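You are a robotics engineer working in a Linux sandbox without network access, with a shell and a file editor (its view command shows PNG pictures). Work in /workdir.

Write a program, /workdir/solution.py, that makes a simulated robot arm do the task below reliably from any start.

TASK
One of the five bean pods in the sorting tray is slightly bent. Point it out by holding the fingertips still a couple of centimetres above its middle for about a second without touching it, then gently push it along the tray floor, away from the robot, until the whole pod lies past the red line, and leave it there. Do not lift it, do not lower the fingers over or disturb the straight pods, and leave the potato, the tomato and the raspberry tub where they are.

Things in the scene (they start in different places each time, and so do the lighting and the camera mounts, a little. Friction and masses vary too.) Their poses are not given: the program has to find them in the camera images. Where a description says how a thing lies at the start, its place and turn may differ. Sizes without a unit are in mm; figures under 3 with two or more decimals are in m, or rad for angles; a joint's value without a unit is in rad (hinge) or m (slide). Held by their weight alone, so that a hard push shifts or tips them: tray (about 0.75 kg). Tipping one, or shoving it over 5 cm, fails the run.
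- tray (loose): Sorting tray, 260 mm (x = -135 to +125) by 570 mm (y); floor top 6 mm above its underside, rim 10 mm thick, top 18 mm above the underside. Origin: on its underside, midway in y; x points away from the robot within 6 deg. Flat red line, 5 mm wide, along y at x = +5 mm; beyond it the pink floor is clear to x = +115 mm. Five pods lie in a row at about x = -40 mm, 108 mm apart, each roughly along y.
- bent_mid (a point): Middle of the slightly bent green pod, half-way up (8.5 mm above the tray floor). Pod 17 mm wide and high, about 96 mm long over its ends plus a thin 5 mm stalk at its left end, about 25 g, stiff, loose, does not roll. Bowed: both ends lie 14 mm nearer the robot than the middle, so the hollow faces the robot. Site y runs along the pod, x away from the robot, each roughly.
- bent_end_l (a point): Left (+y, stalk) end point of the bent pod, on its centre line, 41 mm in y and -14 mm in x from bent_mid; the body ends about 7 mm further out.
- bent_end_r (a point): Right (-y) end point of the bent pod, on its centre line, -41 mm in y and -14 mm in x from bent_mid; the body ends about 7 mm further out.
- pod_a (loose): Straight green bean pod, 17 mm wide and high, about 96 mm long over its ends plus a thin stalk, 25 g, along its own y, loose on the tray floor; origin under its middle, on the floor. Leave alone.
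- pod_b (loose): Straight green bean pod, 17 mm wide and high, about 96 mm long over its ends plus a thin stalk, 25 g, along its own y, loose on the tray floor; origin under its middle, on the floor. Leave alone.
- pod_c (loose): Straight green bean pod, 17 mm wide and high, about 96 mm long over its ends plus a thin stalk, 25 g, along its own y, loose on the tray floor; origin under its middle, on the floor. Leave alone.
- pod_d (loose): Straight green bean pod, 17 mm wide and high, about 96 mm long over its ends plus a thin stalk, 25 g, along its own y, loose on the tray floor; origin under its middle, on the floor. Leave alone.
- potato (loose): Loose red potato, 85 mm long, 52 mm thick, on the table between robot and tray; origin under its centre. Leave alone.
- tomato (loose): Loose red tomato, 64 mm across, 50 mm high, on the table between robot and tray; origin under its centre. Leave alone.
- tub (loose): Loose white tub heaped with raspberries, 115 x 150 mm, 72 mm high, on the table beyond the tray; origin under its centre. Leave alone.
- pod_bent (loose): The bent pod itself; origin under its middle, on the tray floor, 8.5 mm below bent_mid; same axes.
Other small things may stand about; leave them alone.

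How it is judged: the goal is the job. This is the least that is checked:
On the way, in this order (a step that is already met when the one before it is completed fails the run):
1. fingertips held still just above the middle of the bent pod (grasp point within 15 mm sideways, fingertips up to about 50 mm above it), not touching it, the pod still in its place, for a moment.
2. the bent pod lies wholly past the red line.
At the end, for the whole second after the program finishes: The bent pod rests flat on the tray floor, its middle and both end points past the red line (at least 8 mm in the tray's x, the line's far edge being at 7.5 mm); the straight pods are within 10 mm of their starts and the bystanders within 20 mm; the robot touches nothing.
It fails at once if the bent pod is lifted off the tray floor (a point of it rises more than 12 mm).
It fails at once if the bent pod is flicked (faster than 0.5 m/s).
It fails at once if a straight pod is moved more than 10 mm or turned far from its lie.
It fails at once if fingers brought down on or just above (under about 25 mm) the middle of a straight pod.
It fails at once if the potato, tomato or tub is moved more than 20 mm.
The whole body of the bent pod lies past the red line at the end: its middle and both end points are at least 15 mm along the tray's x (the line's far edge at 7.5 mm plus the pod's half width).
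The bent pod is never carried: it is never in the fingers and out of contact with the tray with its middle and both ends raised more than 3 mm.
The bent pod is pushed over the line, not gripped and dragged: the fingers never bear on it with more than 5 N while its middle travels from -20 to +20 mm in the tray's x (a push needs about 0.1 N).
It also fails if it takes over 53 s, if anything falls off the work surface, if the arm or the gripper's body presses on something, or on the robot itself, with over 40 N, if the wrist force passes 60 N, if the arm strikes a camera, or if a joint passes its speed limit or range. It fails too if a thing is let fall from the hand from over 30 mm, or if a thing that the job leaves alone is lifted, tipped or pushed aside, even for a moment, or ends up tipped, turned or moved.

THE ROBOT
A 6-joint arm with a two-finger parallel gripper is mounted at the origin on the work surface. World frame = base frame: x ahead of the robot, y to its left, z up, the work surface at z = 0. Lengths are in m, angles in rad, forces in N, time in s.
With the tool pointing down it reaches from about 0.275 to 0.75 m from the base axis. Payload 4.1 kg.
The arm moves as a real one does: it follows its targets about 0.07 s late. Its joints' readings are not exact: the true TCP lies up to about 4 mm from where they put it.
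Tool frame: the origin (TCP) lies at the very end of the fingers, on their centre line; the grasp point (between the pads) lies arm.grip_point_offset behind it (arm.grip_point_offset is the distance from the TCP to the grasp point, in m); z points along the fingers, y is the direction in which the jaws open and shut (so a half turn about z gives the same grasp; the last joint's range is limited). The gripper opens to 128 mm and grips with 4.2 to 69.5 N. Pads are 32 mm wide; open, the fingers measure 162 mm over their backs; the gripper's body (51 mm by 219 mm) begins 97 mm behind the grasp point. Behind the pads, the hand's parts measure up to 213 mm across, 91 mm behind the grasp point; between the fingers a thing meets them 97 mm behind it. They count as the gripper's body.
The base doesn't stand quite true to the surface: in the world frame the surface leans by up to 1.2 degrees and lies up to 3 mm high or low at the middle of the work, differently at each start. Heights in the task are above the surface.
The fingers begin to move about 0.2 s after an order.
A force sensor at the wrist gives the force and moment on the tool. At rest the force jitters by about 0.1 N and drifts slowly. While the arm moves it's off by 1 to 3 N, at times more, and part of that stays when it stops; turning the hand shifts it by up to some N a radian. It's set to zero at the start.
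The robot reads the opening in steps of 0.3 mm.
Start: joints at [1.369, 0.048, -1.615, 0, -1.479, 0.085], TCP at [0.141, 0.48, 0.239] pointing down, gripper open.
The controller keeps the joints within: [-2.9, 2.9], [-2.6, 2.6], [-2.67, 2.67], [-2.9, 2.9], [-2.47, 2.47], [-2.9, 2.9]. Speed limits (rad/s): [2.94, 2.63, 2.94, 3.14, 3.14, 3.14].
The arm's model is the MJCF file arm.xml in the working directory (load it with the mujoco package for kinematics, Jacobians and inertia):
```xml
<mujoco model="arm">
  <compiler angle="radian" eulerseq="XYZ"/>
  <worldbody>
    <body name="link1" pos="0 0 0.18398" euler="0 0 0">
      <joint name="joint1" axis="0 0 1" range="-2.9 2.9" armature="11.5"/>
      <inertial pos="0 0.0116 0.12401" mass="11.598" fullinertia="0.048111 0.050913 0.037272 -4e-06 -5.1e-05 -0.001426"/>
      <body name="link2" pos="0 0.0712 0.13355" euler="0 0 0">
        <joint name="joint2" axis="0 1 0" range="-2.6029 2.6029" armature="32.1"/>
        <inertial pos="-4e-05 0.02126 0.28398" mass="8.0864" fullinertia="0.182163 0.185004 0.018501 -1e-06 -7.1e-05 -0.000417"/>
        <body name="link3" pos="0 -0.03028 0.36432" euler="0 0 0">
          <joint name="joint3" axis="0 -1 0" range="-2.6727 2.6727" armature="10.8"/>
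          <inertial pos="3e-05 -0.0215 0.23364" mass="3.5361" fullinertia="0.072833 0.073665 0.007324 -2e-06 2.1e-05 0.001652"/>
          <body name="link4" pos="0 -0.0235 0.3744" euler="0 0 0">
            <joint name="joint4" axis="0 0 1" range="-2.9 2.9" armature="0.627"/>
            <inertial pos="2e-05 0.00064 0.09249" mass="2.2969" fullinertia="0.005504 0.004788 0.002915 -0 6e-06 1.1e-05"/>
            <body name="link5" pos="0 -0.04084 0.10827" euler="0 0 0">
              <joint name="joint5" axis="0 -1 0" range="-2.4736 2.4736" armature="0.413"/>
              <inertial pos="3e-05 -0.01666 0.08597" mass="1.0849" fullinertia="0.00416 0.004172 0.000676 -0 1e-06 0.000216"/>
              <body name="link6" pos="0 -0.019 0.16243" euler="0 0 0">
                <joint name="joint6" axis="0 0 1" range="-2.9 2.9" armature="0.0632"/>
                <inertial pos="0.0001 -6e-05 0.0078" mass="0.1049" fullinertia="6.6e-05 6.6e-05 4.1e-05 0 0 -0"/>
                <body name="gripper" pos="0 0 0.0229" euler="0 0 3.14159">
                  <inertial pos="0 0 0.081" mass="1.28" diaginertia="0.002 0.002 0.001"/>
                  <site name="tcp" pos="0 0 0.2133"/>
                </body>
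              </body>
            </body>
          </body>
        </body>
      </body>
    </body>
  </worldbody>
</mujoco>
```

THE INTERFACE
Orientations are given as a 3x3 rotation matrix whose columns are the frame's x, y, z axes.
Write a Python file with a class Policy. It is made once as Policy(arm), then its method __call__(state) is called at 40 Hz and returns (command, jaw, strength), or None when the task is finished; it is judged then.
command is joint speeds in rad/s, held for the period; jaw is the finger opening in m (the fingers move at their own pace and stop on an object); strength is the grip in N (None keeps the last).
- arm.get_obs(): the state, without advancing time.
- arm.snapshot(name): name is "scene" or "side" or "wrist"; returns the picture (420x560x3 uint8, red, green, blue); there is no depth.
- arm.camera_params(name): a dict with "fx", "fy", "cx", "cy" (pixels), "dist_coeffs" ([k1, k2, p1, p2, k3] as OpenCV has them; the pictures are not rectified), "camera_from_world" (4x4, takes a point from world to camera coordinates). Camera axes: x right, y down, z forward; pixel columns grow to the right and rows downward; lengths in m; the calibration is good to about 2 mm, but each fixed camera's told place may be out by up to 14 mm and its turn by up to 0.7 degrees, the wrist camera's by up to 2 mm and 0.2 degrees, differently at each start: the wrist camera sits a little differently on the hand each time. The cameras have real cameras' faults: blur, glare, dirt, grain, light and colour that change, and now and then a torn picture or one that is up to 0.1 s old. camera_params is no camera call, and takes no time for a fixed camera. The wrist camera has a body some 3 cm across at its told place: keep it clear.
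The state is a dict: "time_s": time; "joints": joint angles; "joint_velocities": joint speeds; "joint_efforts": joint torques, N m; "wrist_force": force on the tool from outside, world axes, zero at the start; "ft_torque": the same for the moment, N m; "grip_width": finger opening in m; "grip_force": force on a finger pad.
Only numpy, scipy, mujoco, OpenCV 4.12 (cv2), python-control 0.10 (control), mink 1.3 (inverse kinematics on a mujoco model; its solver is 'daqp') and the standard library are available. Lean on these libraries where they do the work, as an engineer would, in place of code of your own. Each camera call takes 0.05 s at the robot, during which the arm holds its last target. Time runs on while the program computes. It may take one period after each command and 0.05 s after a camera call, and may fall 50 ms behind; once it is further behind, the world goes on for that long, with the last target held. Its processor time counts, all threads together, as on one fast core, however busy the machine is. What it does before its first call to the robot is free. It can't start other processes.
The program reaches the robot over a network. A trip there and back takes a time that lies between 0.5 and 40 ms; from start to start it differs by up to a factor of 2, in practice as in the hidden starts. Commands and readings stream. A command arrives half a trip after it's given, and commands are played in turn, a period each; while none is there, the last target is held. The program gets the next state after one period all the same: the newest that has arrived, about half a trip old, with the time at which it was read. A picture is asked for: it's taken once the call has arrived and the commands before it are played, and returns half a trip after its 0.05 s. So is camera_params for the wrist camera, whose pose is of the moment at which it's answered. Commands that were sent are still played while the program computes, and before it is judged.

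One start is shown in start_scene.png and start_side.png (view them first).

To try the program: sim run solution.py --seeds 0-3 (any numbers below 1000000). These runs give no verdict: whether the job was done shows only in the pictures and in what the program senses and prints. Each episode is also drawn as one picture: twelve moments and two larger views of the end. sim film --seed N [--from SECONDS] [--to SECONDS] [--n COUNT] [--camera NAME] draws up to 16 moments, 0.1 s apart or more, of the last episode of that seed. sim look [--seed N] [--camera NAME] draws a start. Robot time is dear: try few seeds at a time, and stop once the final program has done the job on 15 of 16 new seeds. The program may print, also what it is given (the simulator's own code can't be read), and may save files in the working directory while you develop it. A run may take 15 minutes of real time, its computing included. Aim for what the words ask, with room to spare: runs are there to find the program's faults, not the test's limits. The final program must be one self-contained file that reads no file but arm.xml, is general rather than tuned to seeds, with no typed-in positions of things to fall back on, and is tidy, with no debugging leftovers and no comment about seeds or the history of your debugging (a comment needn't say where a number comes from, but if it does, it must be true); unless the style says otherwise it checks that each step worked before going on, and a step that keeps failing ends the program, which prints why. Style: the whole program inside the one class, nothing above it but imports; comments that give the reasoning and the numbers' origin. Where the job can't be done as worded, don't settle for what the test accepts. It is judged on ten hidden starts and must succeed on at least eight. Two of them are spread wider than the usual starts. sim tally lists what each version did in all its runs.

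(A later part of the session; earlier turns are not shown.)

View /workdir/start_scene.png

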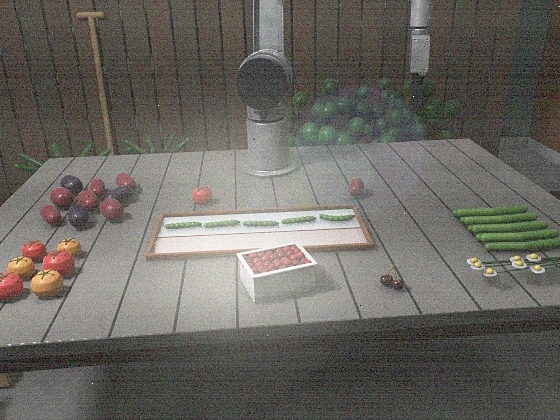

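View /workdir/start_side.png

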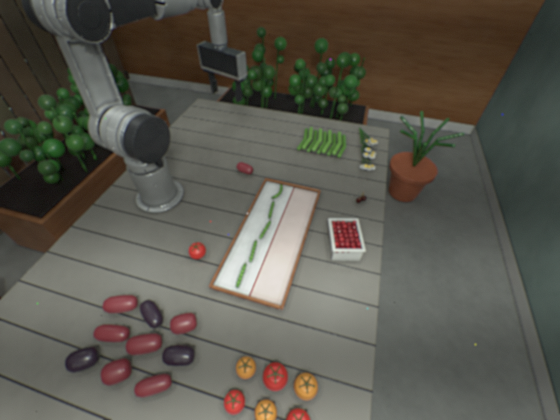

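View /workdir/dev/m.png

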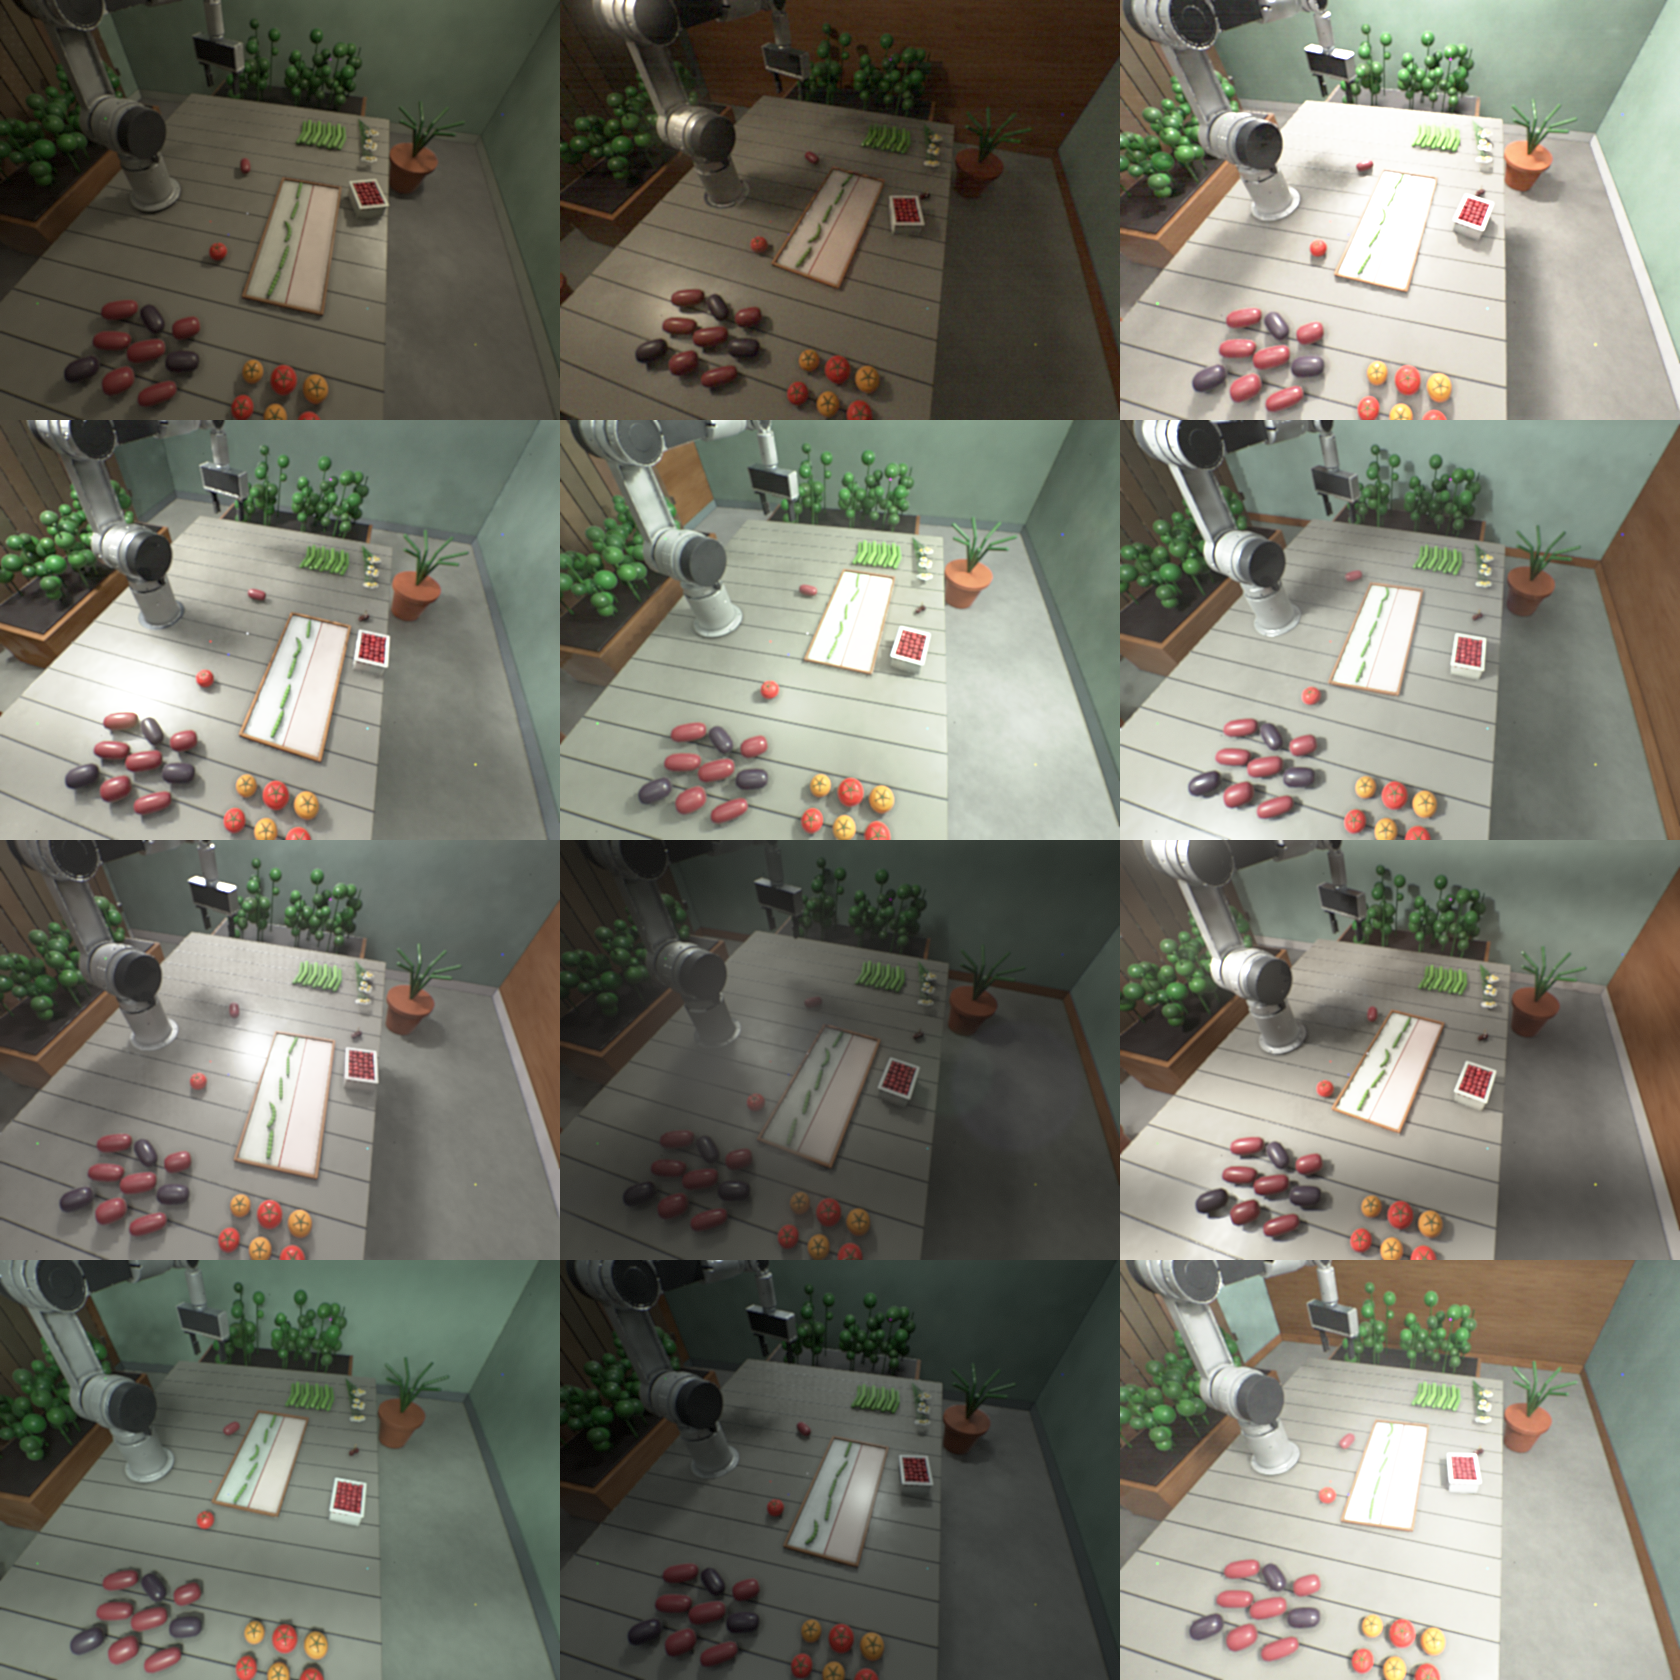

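```bash
cd /workdir; mkdir -p dev/d; cat > dev/p1.py <<'E'
import numpy as np, mujoco, cv2, mink, pickle, time
class Policy:
    def __init__(s, arm):
        s.arm=arm
        np.set_printoptions(precision=4,suppress=True)
        s.m=mujoco.MjModel.from_xml_path('arm.xml'); s.c=mink.Configuration(s.m)
        s.task=mink.FrameTask('tcp','site',1.,1.)
        s.st=arm.get_obs(); s.q=s.st['joints'].copy(); s.jaw=0.0
        s.g=s.run(); s.rec=[]
    def fk(s,q):
        s.c.update(q); return s.c.get_transform_frame_to_world('tcp','site').as_matrix()
    def ik(s,p,yaw):
        c,n=np.cos(yaw),np.sin(yaw)
        T=np.eye(4);T[:3,:3]=[[c,n,0],[n,-c,0],[0,0,-1]];T[:3,3]=p
        s.task.set_target(mink.SE3.from_matrix(T)); s.c.update(s.q)
        for i in range(20):
            s.c.integrate_inplace(mink.solve_ik(s.c,[s.task],1.,'daqp',1e-6),1.)
            if np.linalg.norm(s.task.compute_error(s.c))<1e-5:break
        return s.c.q.copy()
    def move(s,p,yaw,T):
        M=s.fk(s.q);p0=M[:3,3];y0=np.arctan2(M[1,0],M[0,0]);n=int(T*40)
        for i in range(1,n+1):
            u=i/n;u=u**3*(10-15*u+6*u*u)
            q=s.ik(p0+u*(np.array(p)-p0),y0+u*(yaw-y0)); v=(q-s.q)*40; s.q=q
            yield v
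        for i in range(14): yield np.zeros(6)
    def snap(s):
        I=[s.arm.snapshot('wrist') for i in range(3)]
        p=s.arm.camera_params('wrist'); T=s.fk(s.st['joints'])
        print(s.st['time_s'],T[:3,3],s.st['joints']-s.q,(np.linalg.inv(T)@np.linalg.inv(p['camera_from_world']))[:3,3],s.st['wrist_force'])
        s.rec.append((I,p,T))
    def run(s):
        yield from s.move([.48,0,.42],0,2.5); s.snap()
        s.jaw=.04
        yield from s.move([.54,.12,.2],0,1.5); s.snap()
        yield from s.move([.54,-.12,.2],0,1.2); s.snap()
        s.jaw=0
        yield from s.move([.52,-.05,.1],0,1.2); s.snap()
        s.jaw=.128
        yield from s.move([.52,.05,.1],0,1.2); s.snap()
        pickle.dump(s.rec,open(f'dev/d/{time.time():.3f}.pk','wb'))
    def __call__(s,st):
        s.st=st; v=next(s.g,None)
        return None if v is None else (v,s.jaw,None)
E
sim run dev/p1.py --seeds 5,10,14,4 ; ls dev/d pics
```

```text
seed 5: ran (11.42 s)
  peaks (forces smoothed over 0.04 s; joint_speed as a share of its limit): {'wrist_N': 1.48, 'joint_speed': 0.38}
  printed:
    2.85 [0.4795 0.0002 0.4203] [ 0.0004 -0.0018 -0.0012  0.0001 -0.0001  0.    ] [ 0.0764 -0.0182 -0.1932] [ 3.4686 -1.199   0.1703]
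    4.85 [0.5403 0.12   0.2011] [ 0.     -0.0019  0.0001 -0.0002 -0.      0.0001] [ 0.0761 -0.0182 -0.1928] [ 3.6581 -1.3461 -0.0668]
    6.5583 [ 0.5402 -0.119   0.2002] [ 0.0019 -0.0008 -0.0004 -0.0002  0.0001  0.    ] [ 0.076  -0.0181 -0.1933] [ 3.5723 -1.2699  0.0011]
    8.2583 [ 0.5202 -0.05    0.1   ] [ 0.0001  0.0005  0.0006 -0.0002  0.      0.    ] [ 0.076  -0.0181 -0.1935] [ 3.5607 -1.0386  0.0361]
    9.9667 [0.52   0.0499 0.0998] [-0.0003  0.0005  0.0001  0.0001  0.0001  0.0001] [ 0.076  -0.0181 -0.1933] [ 3.7275 -1.3666 -0.0195]
seed 10: ran (11.42 s)
  peaks (forces smoothed over 0.04 s; joint_speed as a share of its limit): {'wrist_N': 1.48, 'joint_speed': 0.38}
  printed:
    2.85 [0.4795 0.0001 0.4203] [ 0.0003 -0.0019 -0.0012  0.0001 -0.0001  0.    ] [ 0.0764 -0.0182 -0.1932] [1.9715 1.8572 0.0713]
    4.85 [0.5403 0.12   0.2012] [ 0.     -0.002   0.0001 -0.0003 -0.      0.0001] [ 0.0761 -0.0182 -0.1928] [ 1.8207  1.718  -0.1288]
    6.5583 [ 0.5402 -0.1191  0.2003] [ 0.0019 -0.0008 -0.0004 -0.0003  0.0002  0.    ] [ 0.076  -0.0181 -0.1933] [1.908  1.8629 0.139 ]
    8.2583 [ 0.5202 -0.0499  0.1   ] [0.0001 0.0005 0.0006 0.0002 0.     0.    ] [ 0.076  -0.0182 -0.1935] [1.8316 1.7262 0.1117]
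    9.9667 [0.52   0.0498 0.0998] [-0.0003  0.0005  0.0001 -0.0003  0.0001  0.0001] [ 0.076  -0.0182 -0.1933] [ 1.881   1.6336 -0.11  ]
seed 14: ran (11.42 s)
  peaks (forces smoothed over 0.04 s; joint_speed as a share of its limit): {'wrist_N': 1.49, 'joint_speed': 0.38}
  printed:
    2.85 [0.4798 0.0002 0.4209] [ 0.0004 -0.0019 -0.0001  0.0001 -0.0001  0.    ] [ 0.0764 -0.0182 -0.1932] [-0.4745  0.8846 -0.0914]
    4.85 [0.5408 0.1202 0.2017] [ 0.0001 -0.002   0.0012 -0.0002 -0.0001  0.    ] [ 0.0761 -0.0182 -0.1928] [-0.2209  0.6836  0.0061]
    6.5583 [ 0.5407 -0.1191  0.2008] [ 0.0019 -0.0007  0.0008 -0.0002  0.0001 -0.    ] [ 0.076  -0.0181 -0.1933] [-0.3076  0.7157 -0.1844]
    8.2583 [ 0.5209 -0.05    0.1005] [ 0.0001  0.0005  0.0017 -0.     -0.      0.    ] [ 0.076  -0.0182 -0.1935] [-0.2019  0.8342  0.0266]
    9.9667 [0.5207 0.05   0.1003] [-0.0003  0.0005  0.0012 -0.      0.0001  0.0001] [ 0.076  -0.0182 -0.1933] [-0.4228  0.7303 -0.0994]
seed 4: ran (11.42 s)
  peaks (forces smoothed over 0.04 s; joint_speed as a share of its limit): {'wrist_N': 1.48, 'joint_speed': 0.38}
  printed:
    2.85 [0.4798 0.0002 0.4208] [ 0.0003 -0.0018 -0.0001  0.0001 -0.      0.    ] [ 0.0764 -0.0182 -0.1932] [0.2642 4.9554 0.0137]
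    4.85 [0.5408 0.1201 0.2017] [ 0.     -0.002   0.0012 -0.0003 -0.      0.    ] [ 0.0761 -0.0182 -0.1928] [0.3193 4.6841 0.0982]
    6.5583 [ 0.5407 -0.1192  0.2008] [ 0.0019 -0.0007  0.0008 -0.0003  0.0002 -0.    ] [ 0.076  -0.0181 -0.1933] [0.2122 4.5976 0.1399]
    8.2583 [ 0.5209 -0.0499  0.1005] [0.0001 0.0005 0.0017 0.0002 0.     0.    ] [ 0.076  -0.0182 -0.1935] [0.4686 5.0027 0.0117]
    9.9667 [0.5207 0.0499 0.1003] [-0.0003  0.0005  0.0012 -0.0002  0.0001  0.0001] [ 0.076  -0.0182 -0.1933] [0.5482 4.2959 0.0849]
seed 4 drawn, picture: /workdir/pics/film_5_4.png
seed 5 drawn, picture: /workdir/pics/film_5_5.png
seed 10 drawn, picture: /workdir/pics/film_5_10.png
seed 14 drawn, picture: /workdir/pics/film_5_14.png
4 run
dev/d:
1799214684.386.pk
1799214685.849.pk
1799214685.988.pk
1799214686.072.pk

pics:
film_5_10.png
film_5_14.png
film_5_4.png
film_5_5.png
look_1.png
look_10.png
look_11.png
look_12.png
look_13.png
look_14.png
look_2.png
look_3.png
look_4.png
look_5.png
look_6.png
look_7.png
look_8.png
look_9.png
```

```bash
cd /workdir; python3 -c "
import cv2,numpy as np,pickle,glob
R=[pickle.load(open(f,'rb')) for f in sorted(glob.glob('dev/d/*.pk'))]
cv2.imwrite('dev/m.png',np.vstack([np.hstack([r[k][0][0] for r in R]) for k in range(5)])[...,::-1])"
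```

View /workdir/dev/m.png

View /workdir/pics/film_5_10.png

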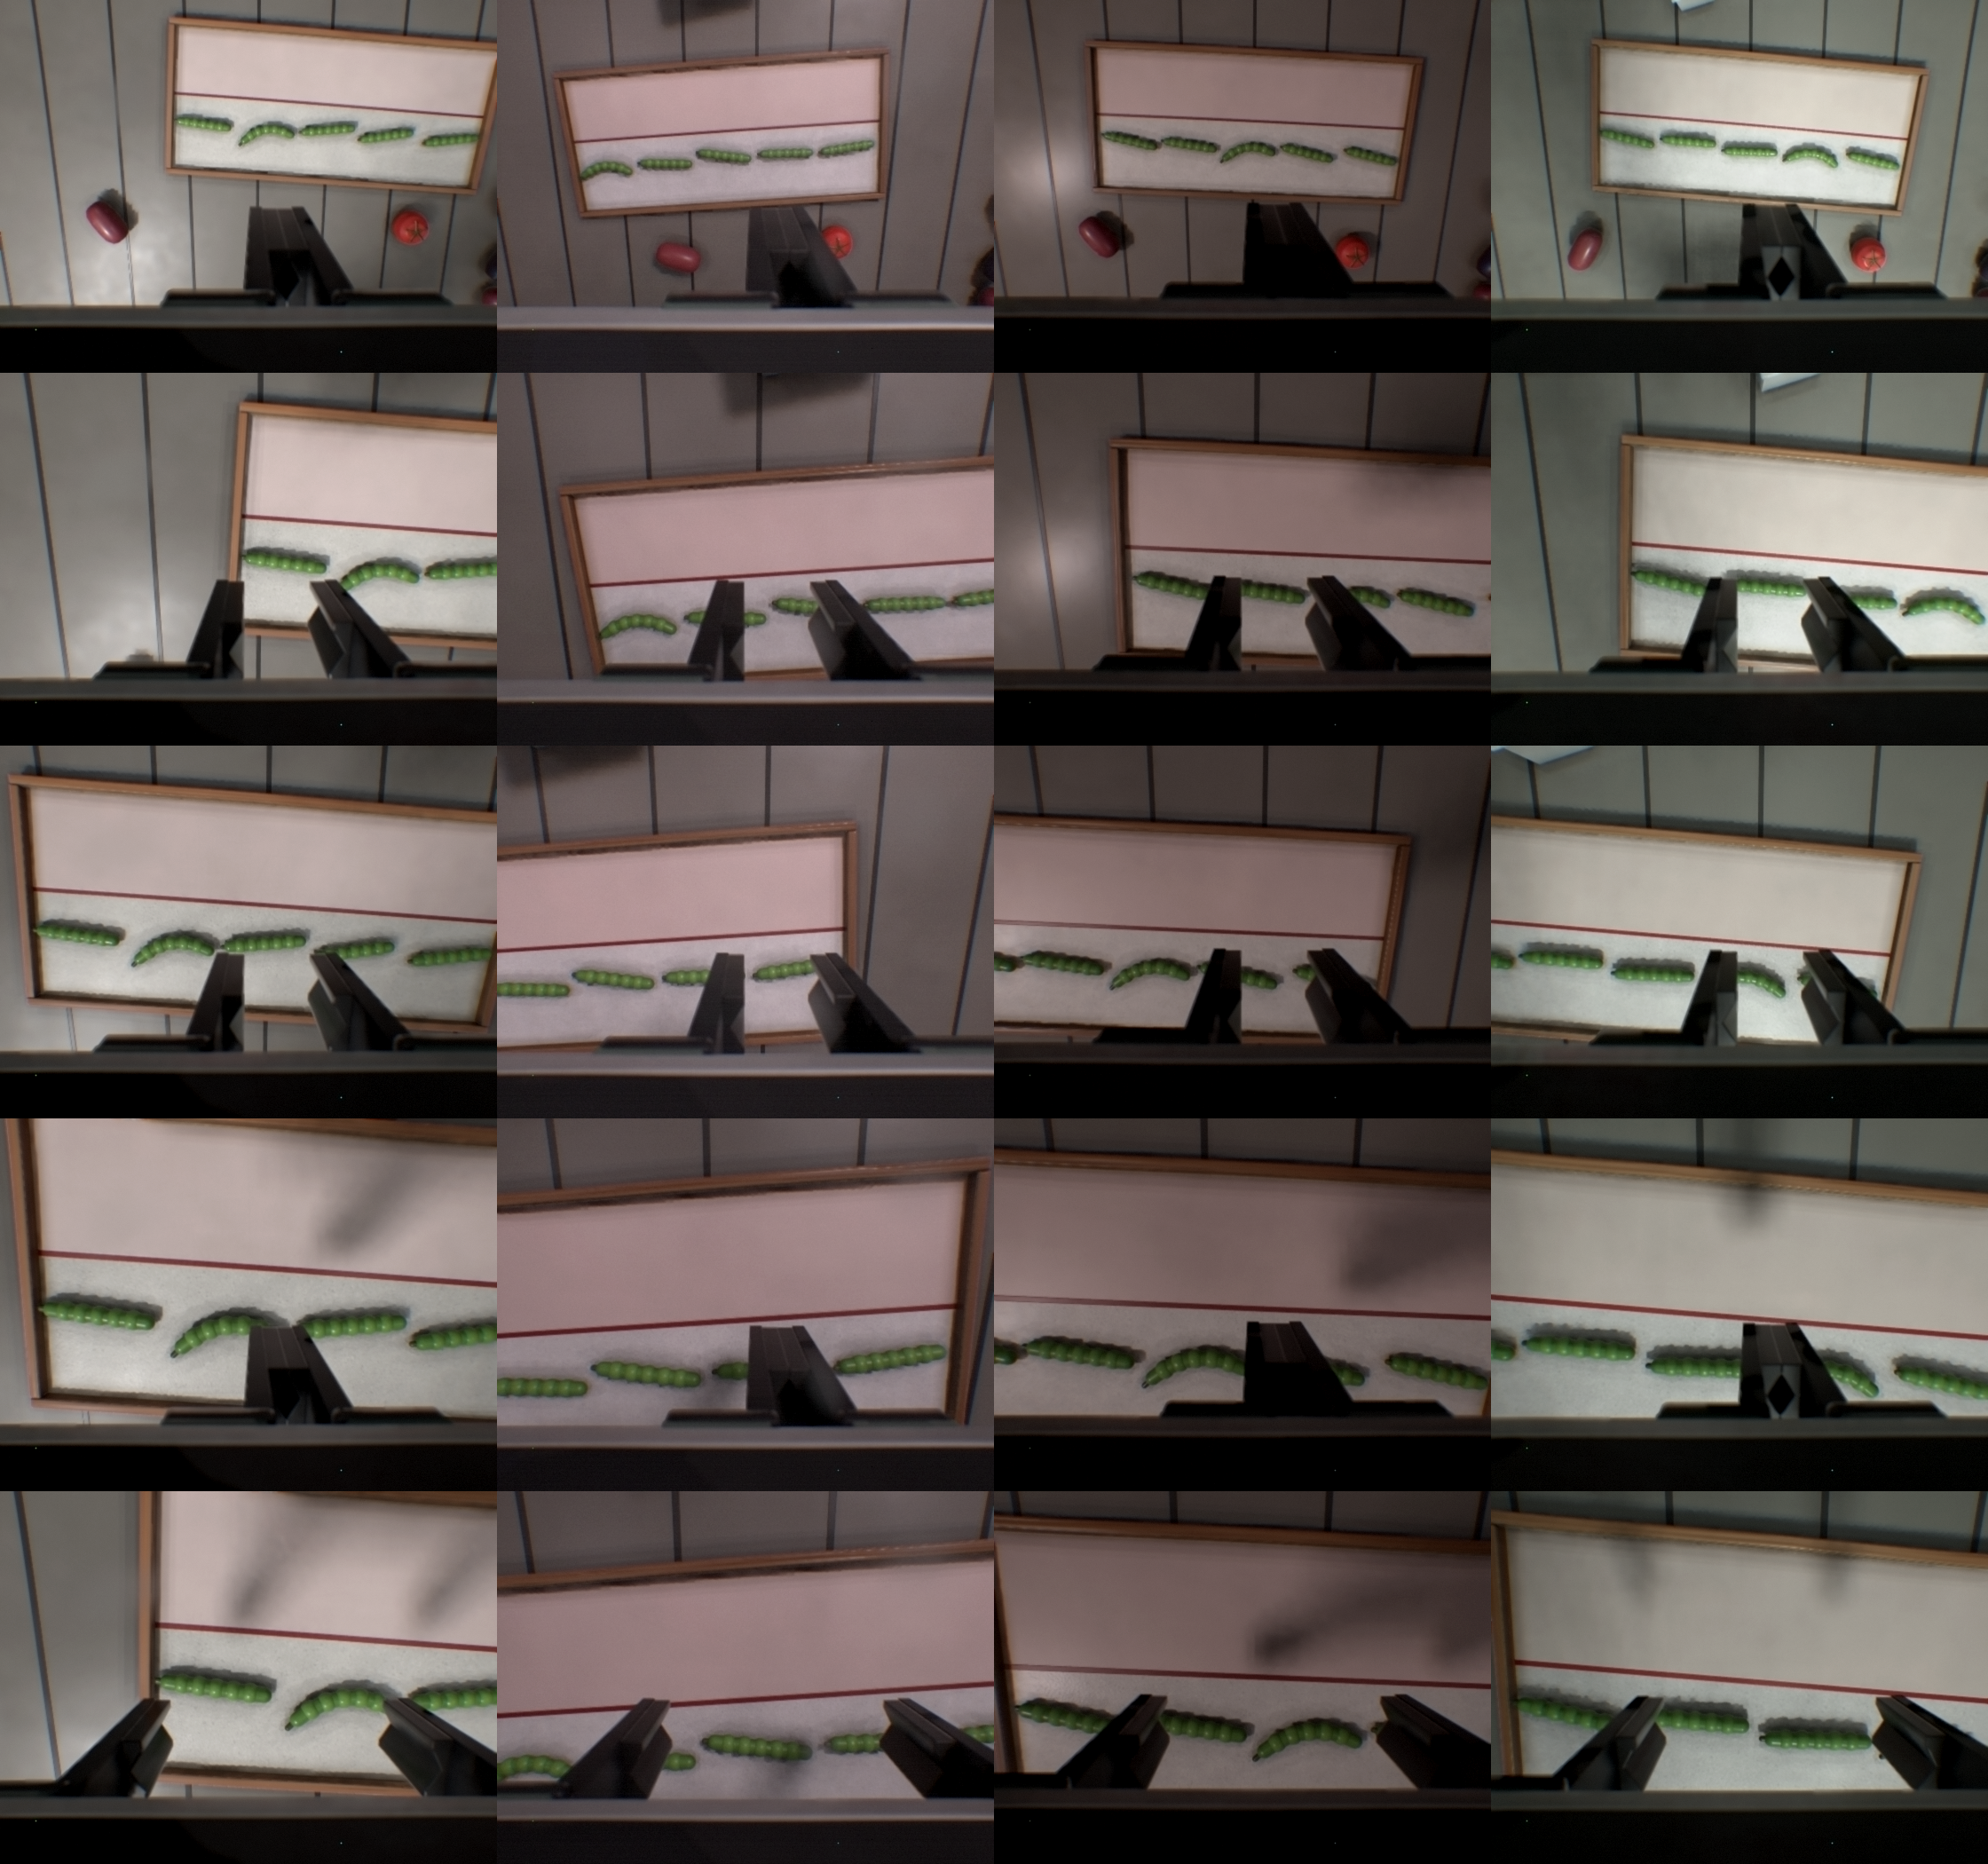

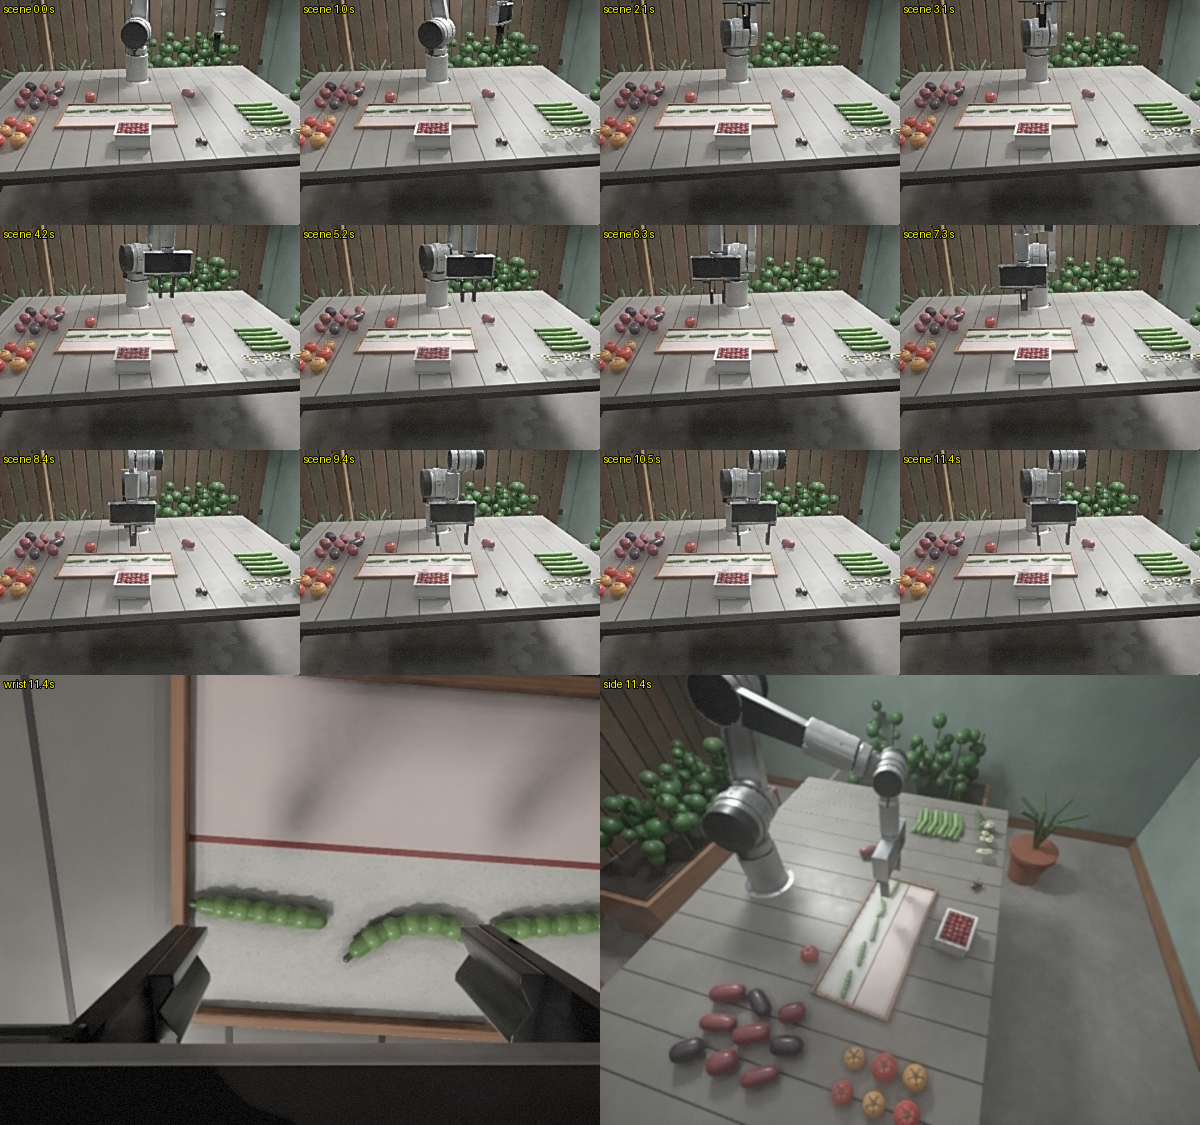

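```bash
cd /workdir; cat > solution.py <<'E'
import cv2
import mink
import mujoco
import numpy as np
from scipy.optimize import least_squares
from scipy.spatial.distance import cdist
from scipy.stats import siegelslopes


class Policy:
    """Point at the bent bean pod, then push it over the red line.

    Only the wrist camera is used: it resolves the bow far better than the fixed
    cameras, and since it rides on the hand, most of the arm's own position error
    cancels between seeing the pod and touching it.

    The steps are generators that yield one joint-speed command per period. A step
    that cannot be made to work raises Failure. Units are m, rad, N and s.
    """

    class Failure(Exception):
        """A step did not work; the message says why."""

    # From the task description.
    PERIOD = 1 / 40
    POD_RADIUS = 0.0085
    POD_HALF = 0.041        # middle to an end point of the centre line
    POD_BOW = 0.014         # how far the bent pod's ends trail its middle
    POD_PITCH = 0.108
    STALK_REACH = 0.012     # end point to the stalk's tip: 7 mm of body + 5 mm
    FLOOR_HEIGHT = 0.006
    RIM_TO_LINE = 0.130     # near rim's inner face (x = -125 mm) to the line (+5 mm)
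    FINGER_HALF = 0.016     # half a pad's width, which lies along the push

    # Looking. From 0.42 m the wrist camera covers 0.85 m across, against the tray's
    # 0.57 m, and from 0.48 m out it covers the middle of the arm's reach. From 0.10 m
    # it covers a pod and both its neighbours, with the fingers above the 72 mm tub.
    SURVEY_TCP = (0.48, 0.0, 0.42)
    CLOSE_HEIGHT = 0.10
    FINGER_ROW = 228        # the fingertips show at about row 234 of the picture

    # Acting.
    POINT_GAP = 0.020       # "a couple of centimetres" over the pod's top
    POINT_TIME = 1.3        # "about a second", with a little to spare
    # The fingers must reach below the pod's widest part (8.5 mm up) or they would
    # ride on it, yet clear a floor that may rise 2 mm over the push (1.2 deg lean).
    PUSH_CLEARANCE = 0.004
    PUSH_SPEED = 0.03       # peak; slow enough that the pod never coasts
    GOAL_PAST_LINE = 0.055  # the middle of the 110 mm of clear floor beyond the line
    # The centre line must be 11 mm past the line's middle (half the line's width plus
    # half the pod's); 20 mm leaves room for errors of measurement.
    DONE_PAST_LINE = 0.020
    TRIES = 3
    LAST_PUSH_START = 36.0  # a push and its check take up to 15 s of the 53 s allowed

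    def __init__(self, arm):
        self.arm = arm
        self.kinematics = mink.Configuration(mujoco.MjModel.from_xml_path("arm.xml"))
        self.tcp_task = mink.FrameTask("tcp", "site", position_cost=1.0, orientation_cost=1.0)
        self.state = arm.get_obs()
        self.target = np.array(self.state["joints"])    # the sum of the commands so far
        self.forces = []
        self.steps = self.run()

    def __call__(self, state):
        self.state = state
        self.forces.append(np.array(state["wrist_force"]))
        speeds = next(self.steps, None)
        # The jaws stay shut: together the fingers make both a pointer and a 34 mm wide
        # pusher, whose two corners seat in the pod's hollow and keep it from turning.
        return None if speeds is None else (speeds, 0.0, 10.0)

    # ------------------------------------------------------------------ the job

    def run(self):
        try:
            yield from self.do_job()
        except self.Failure as failure:
            print(f"Stopped: {failure}")
            position, yaw = self.tcp(self.target)
            yield from self.move([*position[:2], max(position[2], self.CLOSE_HEIGHT)], yaw, 0.15)

    def do_job(self):
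        row, line = yield from self.survey()
        index = int(np.argmax([pod["bow"] for pod in row]))
        self.pod_height = yield from self.measure_height(row[index], line)
        pod, neighbours, line = yield from self.inspect(row[index]["mid"], line)
        yield from self.point_at(pod)

        # The row runs from right to left; beside its first and last pod is the rim.
        rim_side = {0: -1, len(row) - 1: 1}.get(index, 0)
        for _ in range(self.TRIES):
            expected = yield from self.push(pod, neighbours, line, rim_side)
            pod, neighbours, line = yield from self.inspect(expected, line)
            past = self.in_frame(self.centre_line(pod), line)[:, 0].min()
            if past >= self.DONE_PAST_LINE:
                print(f"Done: the bent pod's nearest edge lies "
                      f"{1000 * (past - self.POD_RADIUS):.0f} mm past the red line's middle.")
                return
            if self.state["time_s"] > self.LAST_PUSH_START:
                break
        raise self.Failure("the bent pod is still not clear of the red line")

    def survey(self):
        """Find the row of five pods, just one of them bent, and the line, from high up."""
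        position = np.array(self.SURVEY_TCP)
        height = self.FLOOR_HEIGHT + self.POD_RADIUS
        for _ in range(self.TRIES + 1):
            yield from self.move(position, 0.0, 0.5)
            view = self.photograph()
            row, guess = self.find_row(self.find_pods(view, height))
            line = self.find_line(view, height, guess) if row else None
            if len(row) == 5 and line and sum(map(self.is_bent, row)) == 1:
                return row, line
            # Centre on what was seen. Coming a little lower also moves glare and dirt
            # to another part of the scene.
            if row:
                position[:2] = guess["mid"] - [0.04, 0.0]
            position[2] -= 0.03
        raise self.Failure("could not find five pods, one of them bent, beside a red line")

    def measure_height(self, pod, line):
        """Triangulate the height of the pod's middle from two views 120 mm apart.

        The surface's lean and the arm's error leave it uncertain by about 10 mm.
        """
        nominal = self.FLOOR_HEIGHT + self.POD_RADIUS
        for attempt in range(self.TRIES):
            spots, slopes = [], []
            for side in (0.06, -0.06):
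                view = yield from self.look_down(
                    self.to_world([-0.015 * attempt, side], pod), line["yaw"])
                seen = self.bent_near(self.find_pods(view, nominal), pod["mid"], 0.03)
                if seen:
                    spots.append(seen["mid"])
                    slopes.append((view["eye"][:2] - seen["mid"]) / (view["eye"][2] - nominal))
            if len(spots) == 2:
                # Each sight line is spot + slope * rise; find where the two come closest.
                apart, closing = spots[0] - spots[1], slopes[1] - slopes[0]
                rise = apart @ closing / (closing @ closing)
                if abs(rise) < 0.02 and np.linalg.norm(apart - rise * closing) < 0.004:
                    return nominal + rise
        raise self.Failure("close views of the bent pod were missing or did not agree")

    def inspect(self, spot, line):
        """Measure the bent pod, its neighbours and the line in a single close view."""
        for shift in ([0.0, 0.0], [-0.025, 0.03], [-0.025, -0.03]):
            view = yield from self.look_down(spot + shift, line["yaw"])
            pods = self.find_pods(view, self.pod_height)
            pod = self.bent_near(pods, spot, 0.10)
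            if pod:
                abreast = self.to_world([0.0, self.in_frame(pod["mid"], line)[1]], line)
                seen = self.find_line(view, self.pod_height, dict(line, mid=abreast))
                if seen:
                    return pod, [other for other in pods if other is not pod], seen
        raise self.Failure("could not see the bent pod and the red line from close up")

    def point_at(self, pod):
        """Hold the fingertips still above the pod's middle."""
        tip = np.array([*pod["mid"], self.pod_height + self.POD_RADIUS + self.POINT_GAP])
        yield from self.move(tip + [0.0, 0.0, 0.03], pod["yaw"], 0.15)
        for _ in range(self.TRIES):
            if not (yield from self.move(tip, pod["yaw"], 0.06, force_limit=5.0)):
                raise self.Failure("the fingers met something above the bent pod")
            worst = 0.0
            for speeds in self.wait(self.POINT_TIME):
                worst = max(worst, np.linalg.norm(self.tcp(self.state["joints"])[0] - tip))
                yield speeds
            if worst < 0.004 and self.state["grip_width"] < 0.005:
                return
        raise self.Failure("could not hold the shut fingers still above the bent pod")

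    def push(self, pod, neighbours, line, rim_side):
        """Push the pod from its hollow side; returns where its middle should now be."""
        # The hand takes the pod's own yaw, so the pod slides without swinging its ends
        # into its neighbours. The fingers' corners meet the curve about 2 mm early.
        yaw = pod["yaw"]
        seated = self.POD_RADIUS + self.FINGER_HALF + 0.002
        # Come down 12 mm short of the pod, or halfway to the rim if that is tighter.
        # A turned finger reaches up to 5 mm further back with its corner.
        room = (self.RIM_TO_LINE + self.in_frame(pod["mid"], line)[0]
                - seated - self.FINGER_HALF - 0.005)
        if room < 0.006:
            raise self.Failure("no room for the fingers between the rim and the bent pod")
        start = self.to_world([-seated - min(0.012, room / 2), 0.0], pod)
        contact = self.to_world([-seated, 0.0], pod)
        travel = self.plan_travel(pod, neighbours, line, rim_side)

        above = self.pod_height + self.POD_RADIUS + self.POINT_GAP
        yield from self.move([*start, above], yaw, 0.10)
        height = (yield from self.touch_floor(start, yaw)) + self.PUSH_CLEARANCE
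        yield from self.move([*start, height], yaw, 0.03)

        # A free pod needs 0.1 N and the sensor errs by up to 3 N in motion, so 4 N
        # means a jam. The push then stops, and the next look shows how things stand.
        for waypoint in (contact, contact + travel):
            if not (yield from self.move([*waypoint, height], yaw, self.PUSH_SPEED, force_limit=4.0)):
                print("The push met resistance and was cut short.")
                break

        # Back out of the hollow before rising, so that the fingers cannot lift the pod.
        hand = {"mid": self.tcp(self.target)[0][:2], "yaw": yaw}
        clear = self.to_world([-0.012, 0.0], hand)
        yield from self.move([*clear, height + 0.001], yaw, 0.04)
        yield from self.move([*clear, self.CLOSE_HEIGHT], yaw, 0.15)
        return self.to_world([seated, 0.0], hand)

    def plan_travel(self, pod, neighbours, line, rim_side):
        """The pod's displacement: across the line, slanted if that clears a neighbour."""
        distance = self.GOAL_PAST_LINE - self.in_frame(pod["mid"], line)[0]
        # An end pod may all but touch the rim, so it always drifts a little inward.
        slants = [s for s in np.radians(np.arange(-12, 13))
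                  if rim_side == 0 or -rim_side * s > np.radians(1.5)]
        travels = [self.rotation(line["yaw"]) @ [distance, distance * np.tan(s)] for s in slants]
        own, own_radii = self.discs(pod)

        def merit(travel):
            # The gap at each of 25 stages; more than 8 mm is of no further use.
            swept = own + np.linspace(0, 1, 25)[:, None, None] * travel
            gaps = np.full(len(swept), 0.008)
            for centres, radii in map(self.discs, neighbours):
                apart = np.linalg.norm(swept[:, :, None] - centres, axis=-1)
                gaps = np.minimum(gaps, (apart - own_radii[:, None] - radii).min(axis=(1, 2)))
            # The tightest gap counts most, then the typical one, then a short path.
            return gaps.min() + gaps.mean() - 0.1 * np.linalg.norm(travel)

        return max(travels, key=merit)

    def touch_floor(self, spot, yaw):
        """Feel for the tray floor and return the TCP height at which the fingers meet it.

        The camera's told place alone may be 2 mm out, too much for a 4 mm clearance.
        """
        expected = self.pod_height - self.POD_RADIUS
        if not (yield from self.move([*spot, expected + 0.007], yaw, 0.04, force_limit=4.0)):
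            raise self.Failure("the fingers met something on the way down behind the pod")
        # At 4 mm/s the target runs only 0.5 mm on during the arm's and network's delay.
        rest = self.force(8)[2]
        for z in np.arange(expected + 0.007, expected - 0.008, -0.004 * self.PERIOD):
            yield self.command([*spot, z], yaw)
            if self.force(2)[2] - rest > 2.0:
                return self.tcp(self.state["joints"])[0][2]
        raise self.Failure("felt no tray floor where the camera put it")

    # ------------------------------------------------------------------- motion

    def tcp(self, joints):
        """Position and yaw of the downward-pointing tool."""
        self.kinematics.update(np.asarray(joints))
        pose = self.kinematics.get_transform_frame_to_world("tcp", "site").as_matrix()
        return pose[:3, 3], np.arctan2(pose[1, 0], pose[0, 0])

    def command(self, position, yaw):
        """Joint speeds that bring the target to this tool-down pose in one period."""
        pose = np.diag([1.0, -1.0, -1.0, 1.0])
        pose[:2, :2] = self.rotation(yaw) @ pose[:2, :2]
        pose[:3, 3] = position
        self.tcp_task.set_target(mink.SE3.from_matrix(pose))
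        self.kinematics.update(self.target)
        for _ in range(3):      # successive poses are close, so this converges at once
            step = mink.solve_ik(self.kinematics, [self.tcp_task], 1.0, "daqp", damping=1e-6)
            self.kinematics.integrate_inplace(step, 1.0)
        speeds = (self.kinematics.q - self.target) / self.PERIOD
        miss = np.linalg.norm(self.tcp_task.compute_error(self.kinematics))
        if miss > 0.001 or np.abs(speeds).max() > 2.3:      # the lowest limit is 2.63 rad/s
            raise self.Failure(f"{np.round(position, 3)} is out of the arm's reach")
        self.target = self.kinematics.q.copy()
        return speeds

    def move(self, goal, goal_yaw, speed, force_limit=np.inf):
        """Go in a straight line at this peak speed; False if the force stopped it."""
        start, start_yaw = self.tcp(self.target)
        way, turn = np.asarray(goal) - start, goal_yaw - start_yaw
        # A half cosine peaks at pi / 2 times its mean speed; turns peak at 1 rad/s.
        duration = max(0.4, np.pi / 2 * max(np.linalg.norm(way) / speed, abs(turn)))
        count = int(np.ceil(duration / self.PERIOD))
        rest = self.force(8)
        for share in (1 - np.cos(np.pi * np.arange(1, count + 1) / count)) / 2:
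            yield self.command(start + share * way, start_yaw + share * turn)
            if np.linalg.norm(self.force(2) - rest) > force_limit:
                return False
        # Outlast the arm's lag, the network and the age of a stale picture.
        yield from self.wait(0.35)
        return True

    def wait(self, duration):
        for _ in range(round(duration / self.PERIOD)):
            yield np.zeros(6)

    def force(self, samples):
        return np.mean(self.forces[-samples:], axis=0)

    def look_down(self, spot, yaw):
        """Photograph a spot from straight above, where its height matters least."""
        position, hand_yaw = self.tcp(self.target)
        eye = np.linalg.inv(self.arm.camera_params("wrist")["camera_from_world"])[:2, 3]
        offset = self.rotation(yaw - hand_yaw) @ (eye - position[:2])
        yield from self.move([*(spot - offset), self.CLOSE_HEIGHT], yaw, 0.3)
        return self.photograph()

    # ------------------------------------------------------------------- vision

    def photograph(self):
        """A wrist view; the median of three pictures drops a torn one and tames grain."""
        pictures = [self.arm.snapshot("wrist") for _ in range(3)]
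        view = dict(self.arm.camera_params("wrist"))
        view["picture"] = np.median(pictures, axis=0).astype(np.float32)[:self.FINGER_ROW]
        view["eye"] = np.linalg.inv(view["camera_from_world"])[:3, 3]
        return view

    def top_view(self, view, xs, ys, frame, height):
        """Log colours on a level grid in a frame (rows: x, columns: y); NaN if unseen.

        In logs, shade cancels between channels and a colour cast is a mere offset.
        """
        grid = self.to_world(np.stack(np.meshgrid(xs, ys, indexing="ij"), axis=-1), frame)
        pose = np.asarray(view["camera_from_world"])
        points = grid @ pose[:3, :2].T + pose[:3, 2] * height + pose[:3, 3]
        x, y = points[..., 0] / points[..., 2], points[..., 1] / points[..., 2]
        k1, k2, p1, p2, k3 = view["dist_coeffs"]
        r2 = x * x + y * y
        radial = 1 + r2 * (k1 + r2 * (k2 + r2 * k3))
        u = view["cx"] + view["fx"] * (x * radial + 2 * p1 * x * y + p2 * (r2 + 2 * x * x))
        v = view["cy"] + view["fy"] * (y * radial + 2 * p2 * x * y + p1 * (r2 + 2 * y * y))
        colours = cv2.remap(view["picture"], u.astype(np.float32), v.astype(np.float32),
                            cv2.INTER_LINEAR, borderValue=(np.nan,) * 3)
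        return np.log(colours + 8.0)    # the offset keeps grain in the dark from counting

    def find_pods(self, view, height):
        """All green things of a pod's size and shape."""
        # A 1 mm grid over the picture's footprint, which grows with the camera's height.
        depth = view["eye"][2] - height
        xs = np.arange(-0.45 * depth, 0.40 * depth, 0.001)
        ys = np.arange(-0.82 * depth, 0.82 * depth, 0.001)
        frame = {"mid": view["eye"][:2], "yaw": 0.0}
        green = self.top_view(view, xs, ys, frame, height) @ np.float32([-0.5, 1.0, -0.5])
        unseen = np.isnan(green)
        # Most of the view is grey table and pale tray, so the median is the cast.
        green = cv2.GaussianBlur(np.nan_to_num(green - np.nanmedian(green)), (0, 0), 1.0)
        border = cv2.dilate(unseen.astype(np.uint8), np.ones((5, 5), np.uint8)) > 0

        # Pods score about 0.5. Eroding removes stalks and parts neighbours. The later
        # passes recover pods that touch, or that glare has made pale.
        pods = []
        for level, erosion in ((0.25, 4), (0.33, 5), (0.16, 4), (0.25, 6), (0.10, 5)):
            disc = cv2.getStructuringElement(cv2.MORPH_ELLIPSE, (2 * erosion + 1,) * 2)
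            mask = (green > level).astype(np.uint8)
            outlines, _ = cv2.findContours(mask, cv2.RETR_CCOMP, cv2.CHAIN_APPROX_SIMPLE)
            highlights = [o for o in outlines if cv2.contourArea(o) < 100]
            cv2.drawContours(mask, highlights, -1, 1, cv2.FILLED)
            count, labels, stats, centres = cv2.connectedComponentsWithStats(cv2.erode(mask, disc))
            for label in range(1, count):
                centre = frame["mid"] + [xs[0], ys[0]] + 0.001 * centres[label, ::-1]
                if (not 65 < stats[label, cv2.CC_STAT_WIDTH] < 110
                        or any(np.linalg.norm(centre - pod["mid"]) < 0.03 for pod in pods)):
                    continue
                body = cv2.dilate((labels == label).astype(np.uint8), disc)
                outlines, _ = cv2.findContours(body, cv2.RETR_EXTERNAL, cv2.CHAIN_APPROX_NONE)
                columns, rows = outlines[0][::2, 0].T
                if not border[rows, columns].any():
                    pod = self.fit_pod(frame["mid"] + np.c_[xs[rows], ys[columns]])
                    if pod:
                        pods.append(pod)
        return pods

    def fit_pod(self, outline):
        """Fit a bowed, round-ended rod to an outline; None if it is no pod."""
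        def as_pod(values):
            return {"mid": values[:2], "yaw": values[2], "bow": values[3], "half": values[4]}

        def misfit(values):
            return cdist(outline, self.centre_line(as_pod(values), 41)).min(axis=1) - values[5]

        tilt = -np.arctan(np.polyfit(outline[:, 1], outline[:, 0], 1)[0])
        first = [*outline.mean(axis=0), tilt, self.POD_BOW / 2, self.POD_HALF, self.POD_RADIUS]
        fit = least_squares(misfit, first, loss="soft_l1", f_scale=0.001,
                            x_scale=[1, 1, 25, 1, 1, 1], max_nfev=25)
        # The tolerances allow for blur, the pods' bumps and the uncertain height.
        if (abs(fit.x[4] - self.POD_HALF) < 0.009 and abs(fit.x[5] - self.POD_RADIUS) < 0.004
                and np.std(fit.fun) < 0.002):
            return as_pod(fit.x)
        return None

    def find_row(self, pods):
        """The longest row of pods, right to left, and where it implies the line to be."""
        rows = [[]]
        for pod in sorted(pods, key=lambda pod: pod["mid"][1]):
            for row in rows[1:]:
                dx, dy = pod["mid"] - row[-1]["mid"]
                places = round(dy / self.POD_PITCH)     # more than 1 if a pod was missed
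                if 1 <= places <= 2 and abs(dy - places * self.POD_PITCH) < 0.03 and abs(dx) < 0.05:
                    row.append(pod)
                    break
            else:
                rows.append([pod])
        row = max(rows, key=len)
        if len(row) < 2:
            return [], None
        mids = np.array([pod["mid"] for pod in row])
        frame = {"mid": mids.mean(axis=0), "yaw": -np.arctan(np.polyfit(mids[:, 1], mids[:, 0], 1)[0])}
        # The pods lie at about x = -40 mm in the tray and the line at +5 mm.
        return row, dict(frame, mid=self.to_world([0.045, 0.0], frame))

    def find_line(self, view, pod_height, guess):
        """The red line near a guess, as a frame on it with the tray's axes; or None."""
        # A band 45 mm to each side cannot take in the reddish wooden rims along the line.
        xs, ys = np.arange(-0.045, 0.045, 0.0005), np.arange(-0.2, 0.2, 0.004)
        red = self.top_view(view, xs, ys, guess, pod_height - self.POD_RADIUS) @ np.float32([1, -1, 0])
        red = cv2.blur(red, (1, 9))
        # A 5 mm line is redder than the floor 6 mm to either side of it.
        ridge = np.nan_to_num(red[12:-12] - np.maximum(red[:-24], red[24:]))
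        found = ridge.max(axis=0) > 0.08
        x, y = xs[12:-12][ridge.argmax(axis=0)][found], ys[found]
        if len(x) < 30:
            return None
        slope, offset = siegelslopes(x, y)
        on_line = np.abs(x - slope * y - offset) < 0.002
        if on_line.sum() < 30:      # 120 mm of line
            return None
        slope, offset = np.polyfit(y[on_line], x[on_line], 1)
        return {"mid": self.to_world([offset, 0.0], guess), "yaw": guess["yaw"] - np.arctan(slope)}

    def is_bent(self, pod):
        return pod["bow"] > self.POD_BOW / 2

    def bent_near(self, pods, spot, reach):
        near = [p for p in pods if self.is_bent(p) and np.linalg.norm(p["mid"] - spot) < reach]
        return near[0] if len(near) == 1 else None

    # ----------------------------------------------------------------- geometry
    # A frame (a pod, the line, the hand) is a dict with an origin "mid" and a "yaw".

    @staticmethod
    def rotation(yaw):
        return np.array([[np.cos(yaw), -np.sin(yaw)], [np.sin(yaw), np.cos(yaw)]])

    def to_world(self, points, frame):
        return np.asarray(points) @ self.rotation(frame["yaw"]).T + frame["mid"]

    def in_frame(self, points, frame):
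        return (np.asarray(points) - frame["mid"]) @ self.rotation(frame["yaw"])

    def centre_line(self, pod, count=21):
        """Points along a pod, from its right end to its left."""
        along = np.linspace(-1, 1, count)
        return self.to_world(np.c_[-pod["bow"] * along ** 2, pod["half"] * along], pod)

    def discs(self, pod):
        """A pod as centres and radii of discs, with the thin stalk at its left end."""
        body = self.centre_line(pod)
        onward = (body[-1] - body[-2]) / np.linalg.norm(body[-1] - body[-2])
        stalk = body[-1] + self.STALK_REACH * onward
        return np.vstack([body, stalk]), np.r_[np.full(len(body), self.POD_RADIUS), 0.002]
E
cat > dev/off.py <<'E'
import sys,glob,pickle,time,numpy as np,cv2
sys.path.insert(0,'.')
from solution import Policy
np.set_printoptions(precision=4,suppress=True)
P=Policy.__new__(Policy)
for f in sorted(glob.glob('dev/d/*.pk')):
  line=None
  for k,(I,p,T) in enumerate(pickle.load(open(f,'rb'))[:3]):
    v=dict(p);v['picture']=np.median(I,0).astype(np.float32)[:228];v['eye']=np.linalg.inv(p['camera_from_world'])[:3,3]
    t=time.process_time();pods=P.find_pods(v,.0145);t=time.process_time()-t
    row,g=P.find_row(pods)
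    line=P.find_line(v,.0145,g if k==0 else line)
    print(f,k,len(pods),len(row),round(t,2),line)
    for q in row or pods: print('   ',q['mid'],np.round([np.degrees(q['yaw']),q['bow']*1e3,q['half']*1e3],1),P.in_frame(q['mid'],line))
E
python3 dev/off.py
```

```text
dev/d/1799214684.386.pk 0 5 5 0.21 {'mid': array([ 0.5483, -0.1246]), 'yaw': np.float64(-0.07239939114139915)}
    [ 0.4882 -0.3431] [ 5.5  0.1 38. ] [-0.0441 -0.2223]
    [ 0.495  -0.2248] [ 7.6 -0.3 36. ] [-0.0459 -0.1038]
    [ 0.5049 -0.1208] [ 4.1 -0.2 35.7] [-0.0435  0.0007]
    [ 0.5057 -0.0144] [ 6.2 11.3 37. ] [-0.0504  0.1068]
    [0.515 0.094] [-7.9  0.1 36. ] [-0.049   0.2156]
dev/d/1799214684.386.pk 1 1 0 0.07 None
Traceback (most recent call last):
  File "/workdir/dev/off.py", line 14, in <module>
    for q in row or pods: print('   ',q['mid'],np.round([np.degrees(q['yaw']),q['bow']*1e3,q['half']*1e3],1),P.in_frame(q['mid'],line))
                                                                                                             ~~~~~~~~~~^^^^^^^^^^^^^^^
  File "/workdir/solution.py", line 441, in in_frame
    return (np.asarray(points) - frame["mid"]) @ self.rotation(frame["yaw"])
                                 ~~~~~^^^^^^^
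TypeError: 'NoneType' object is not subscriptable
```

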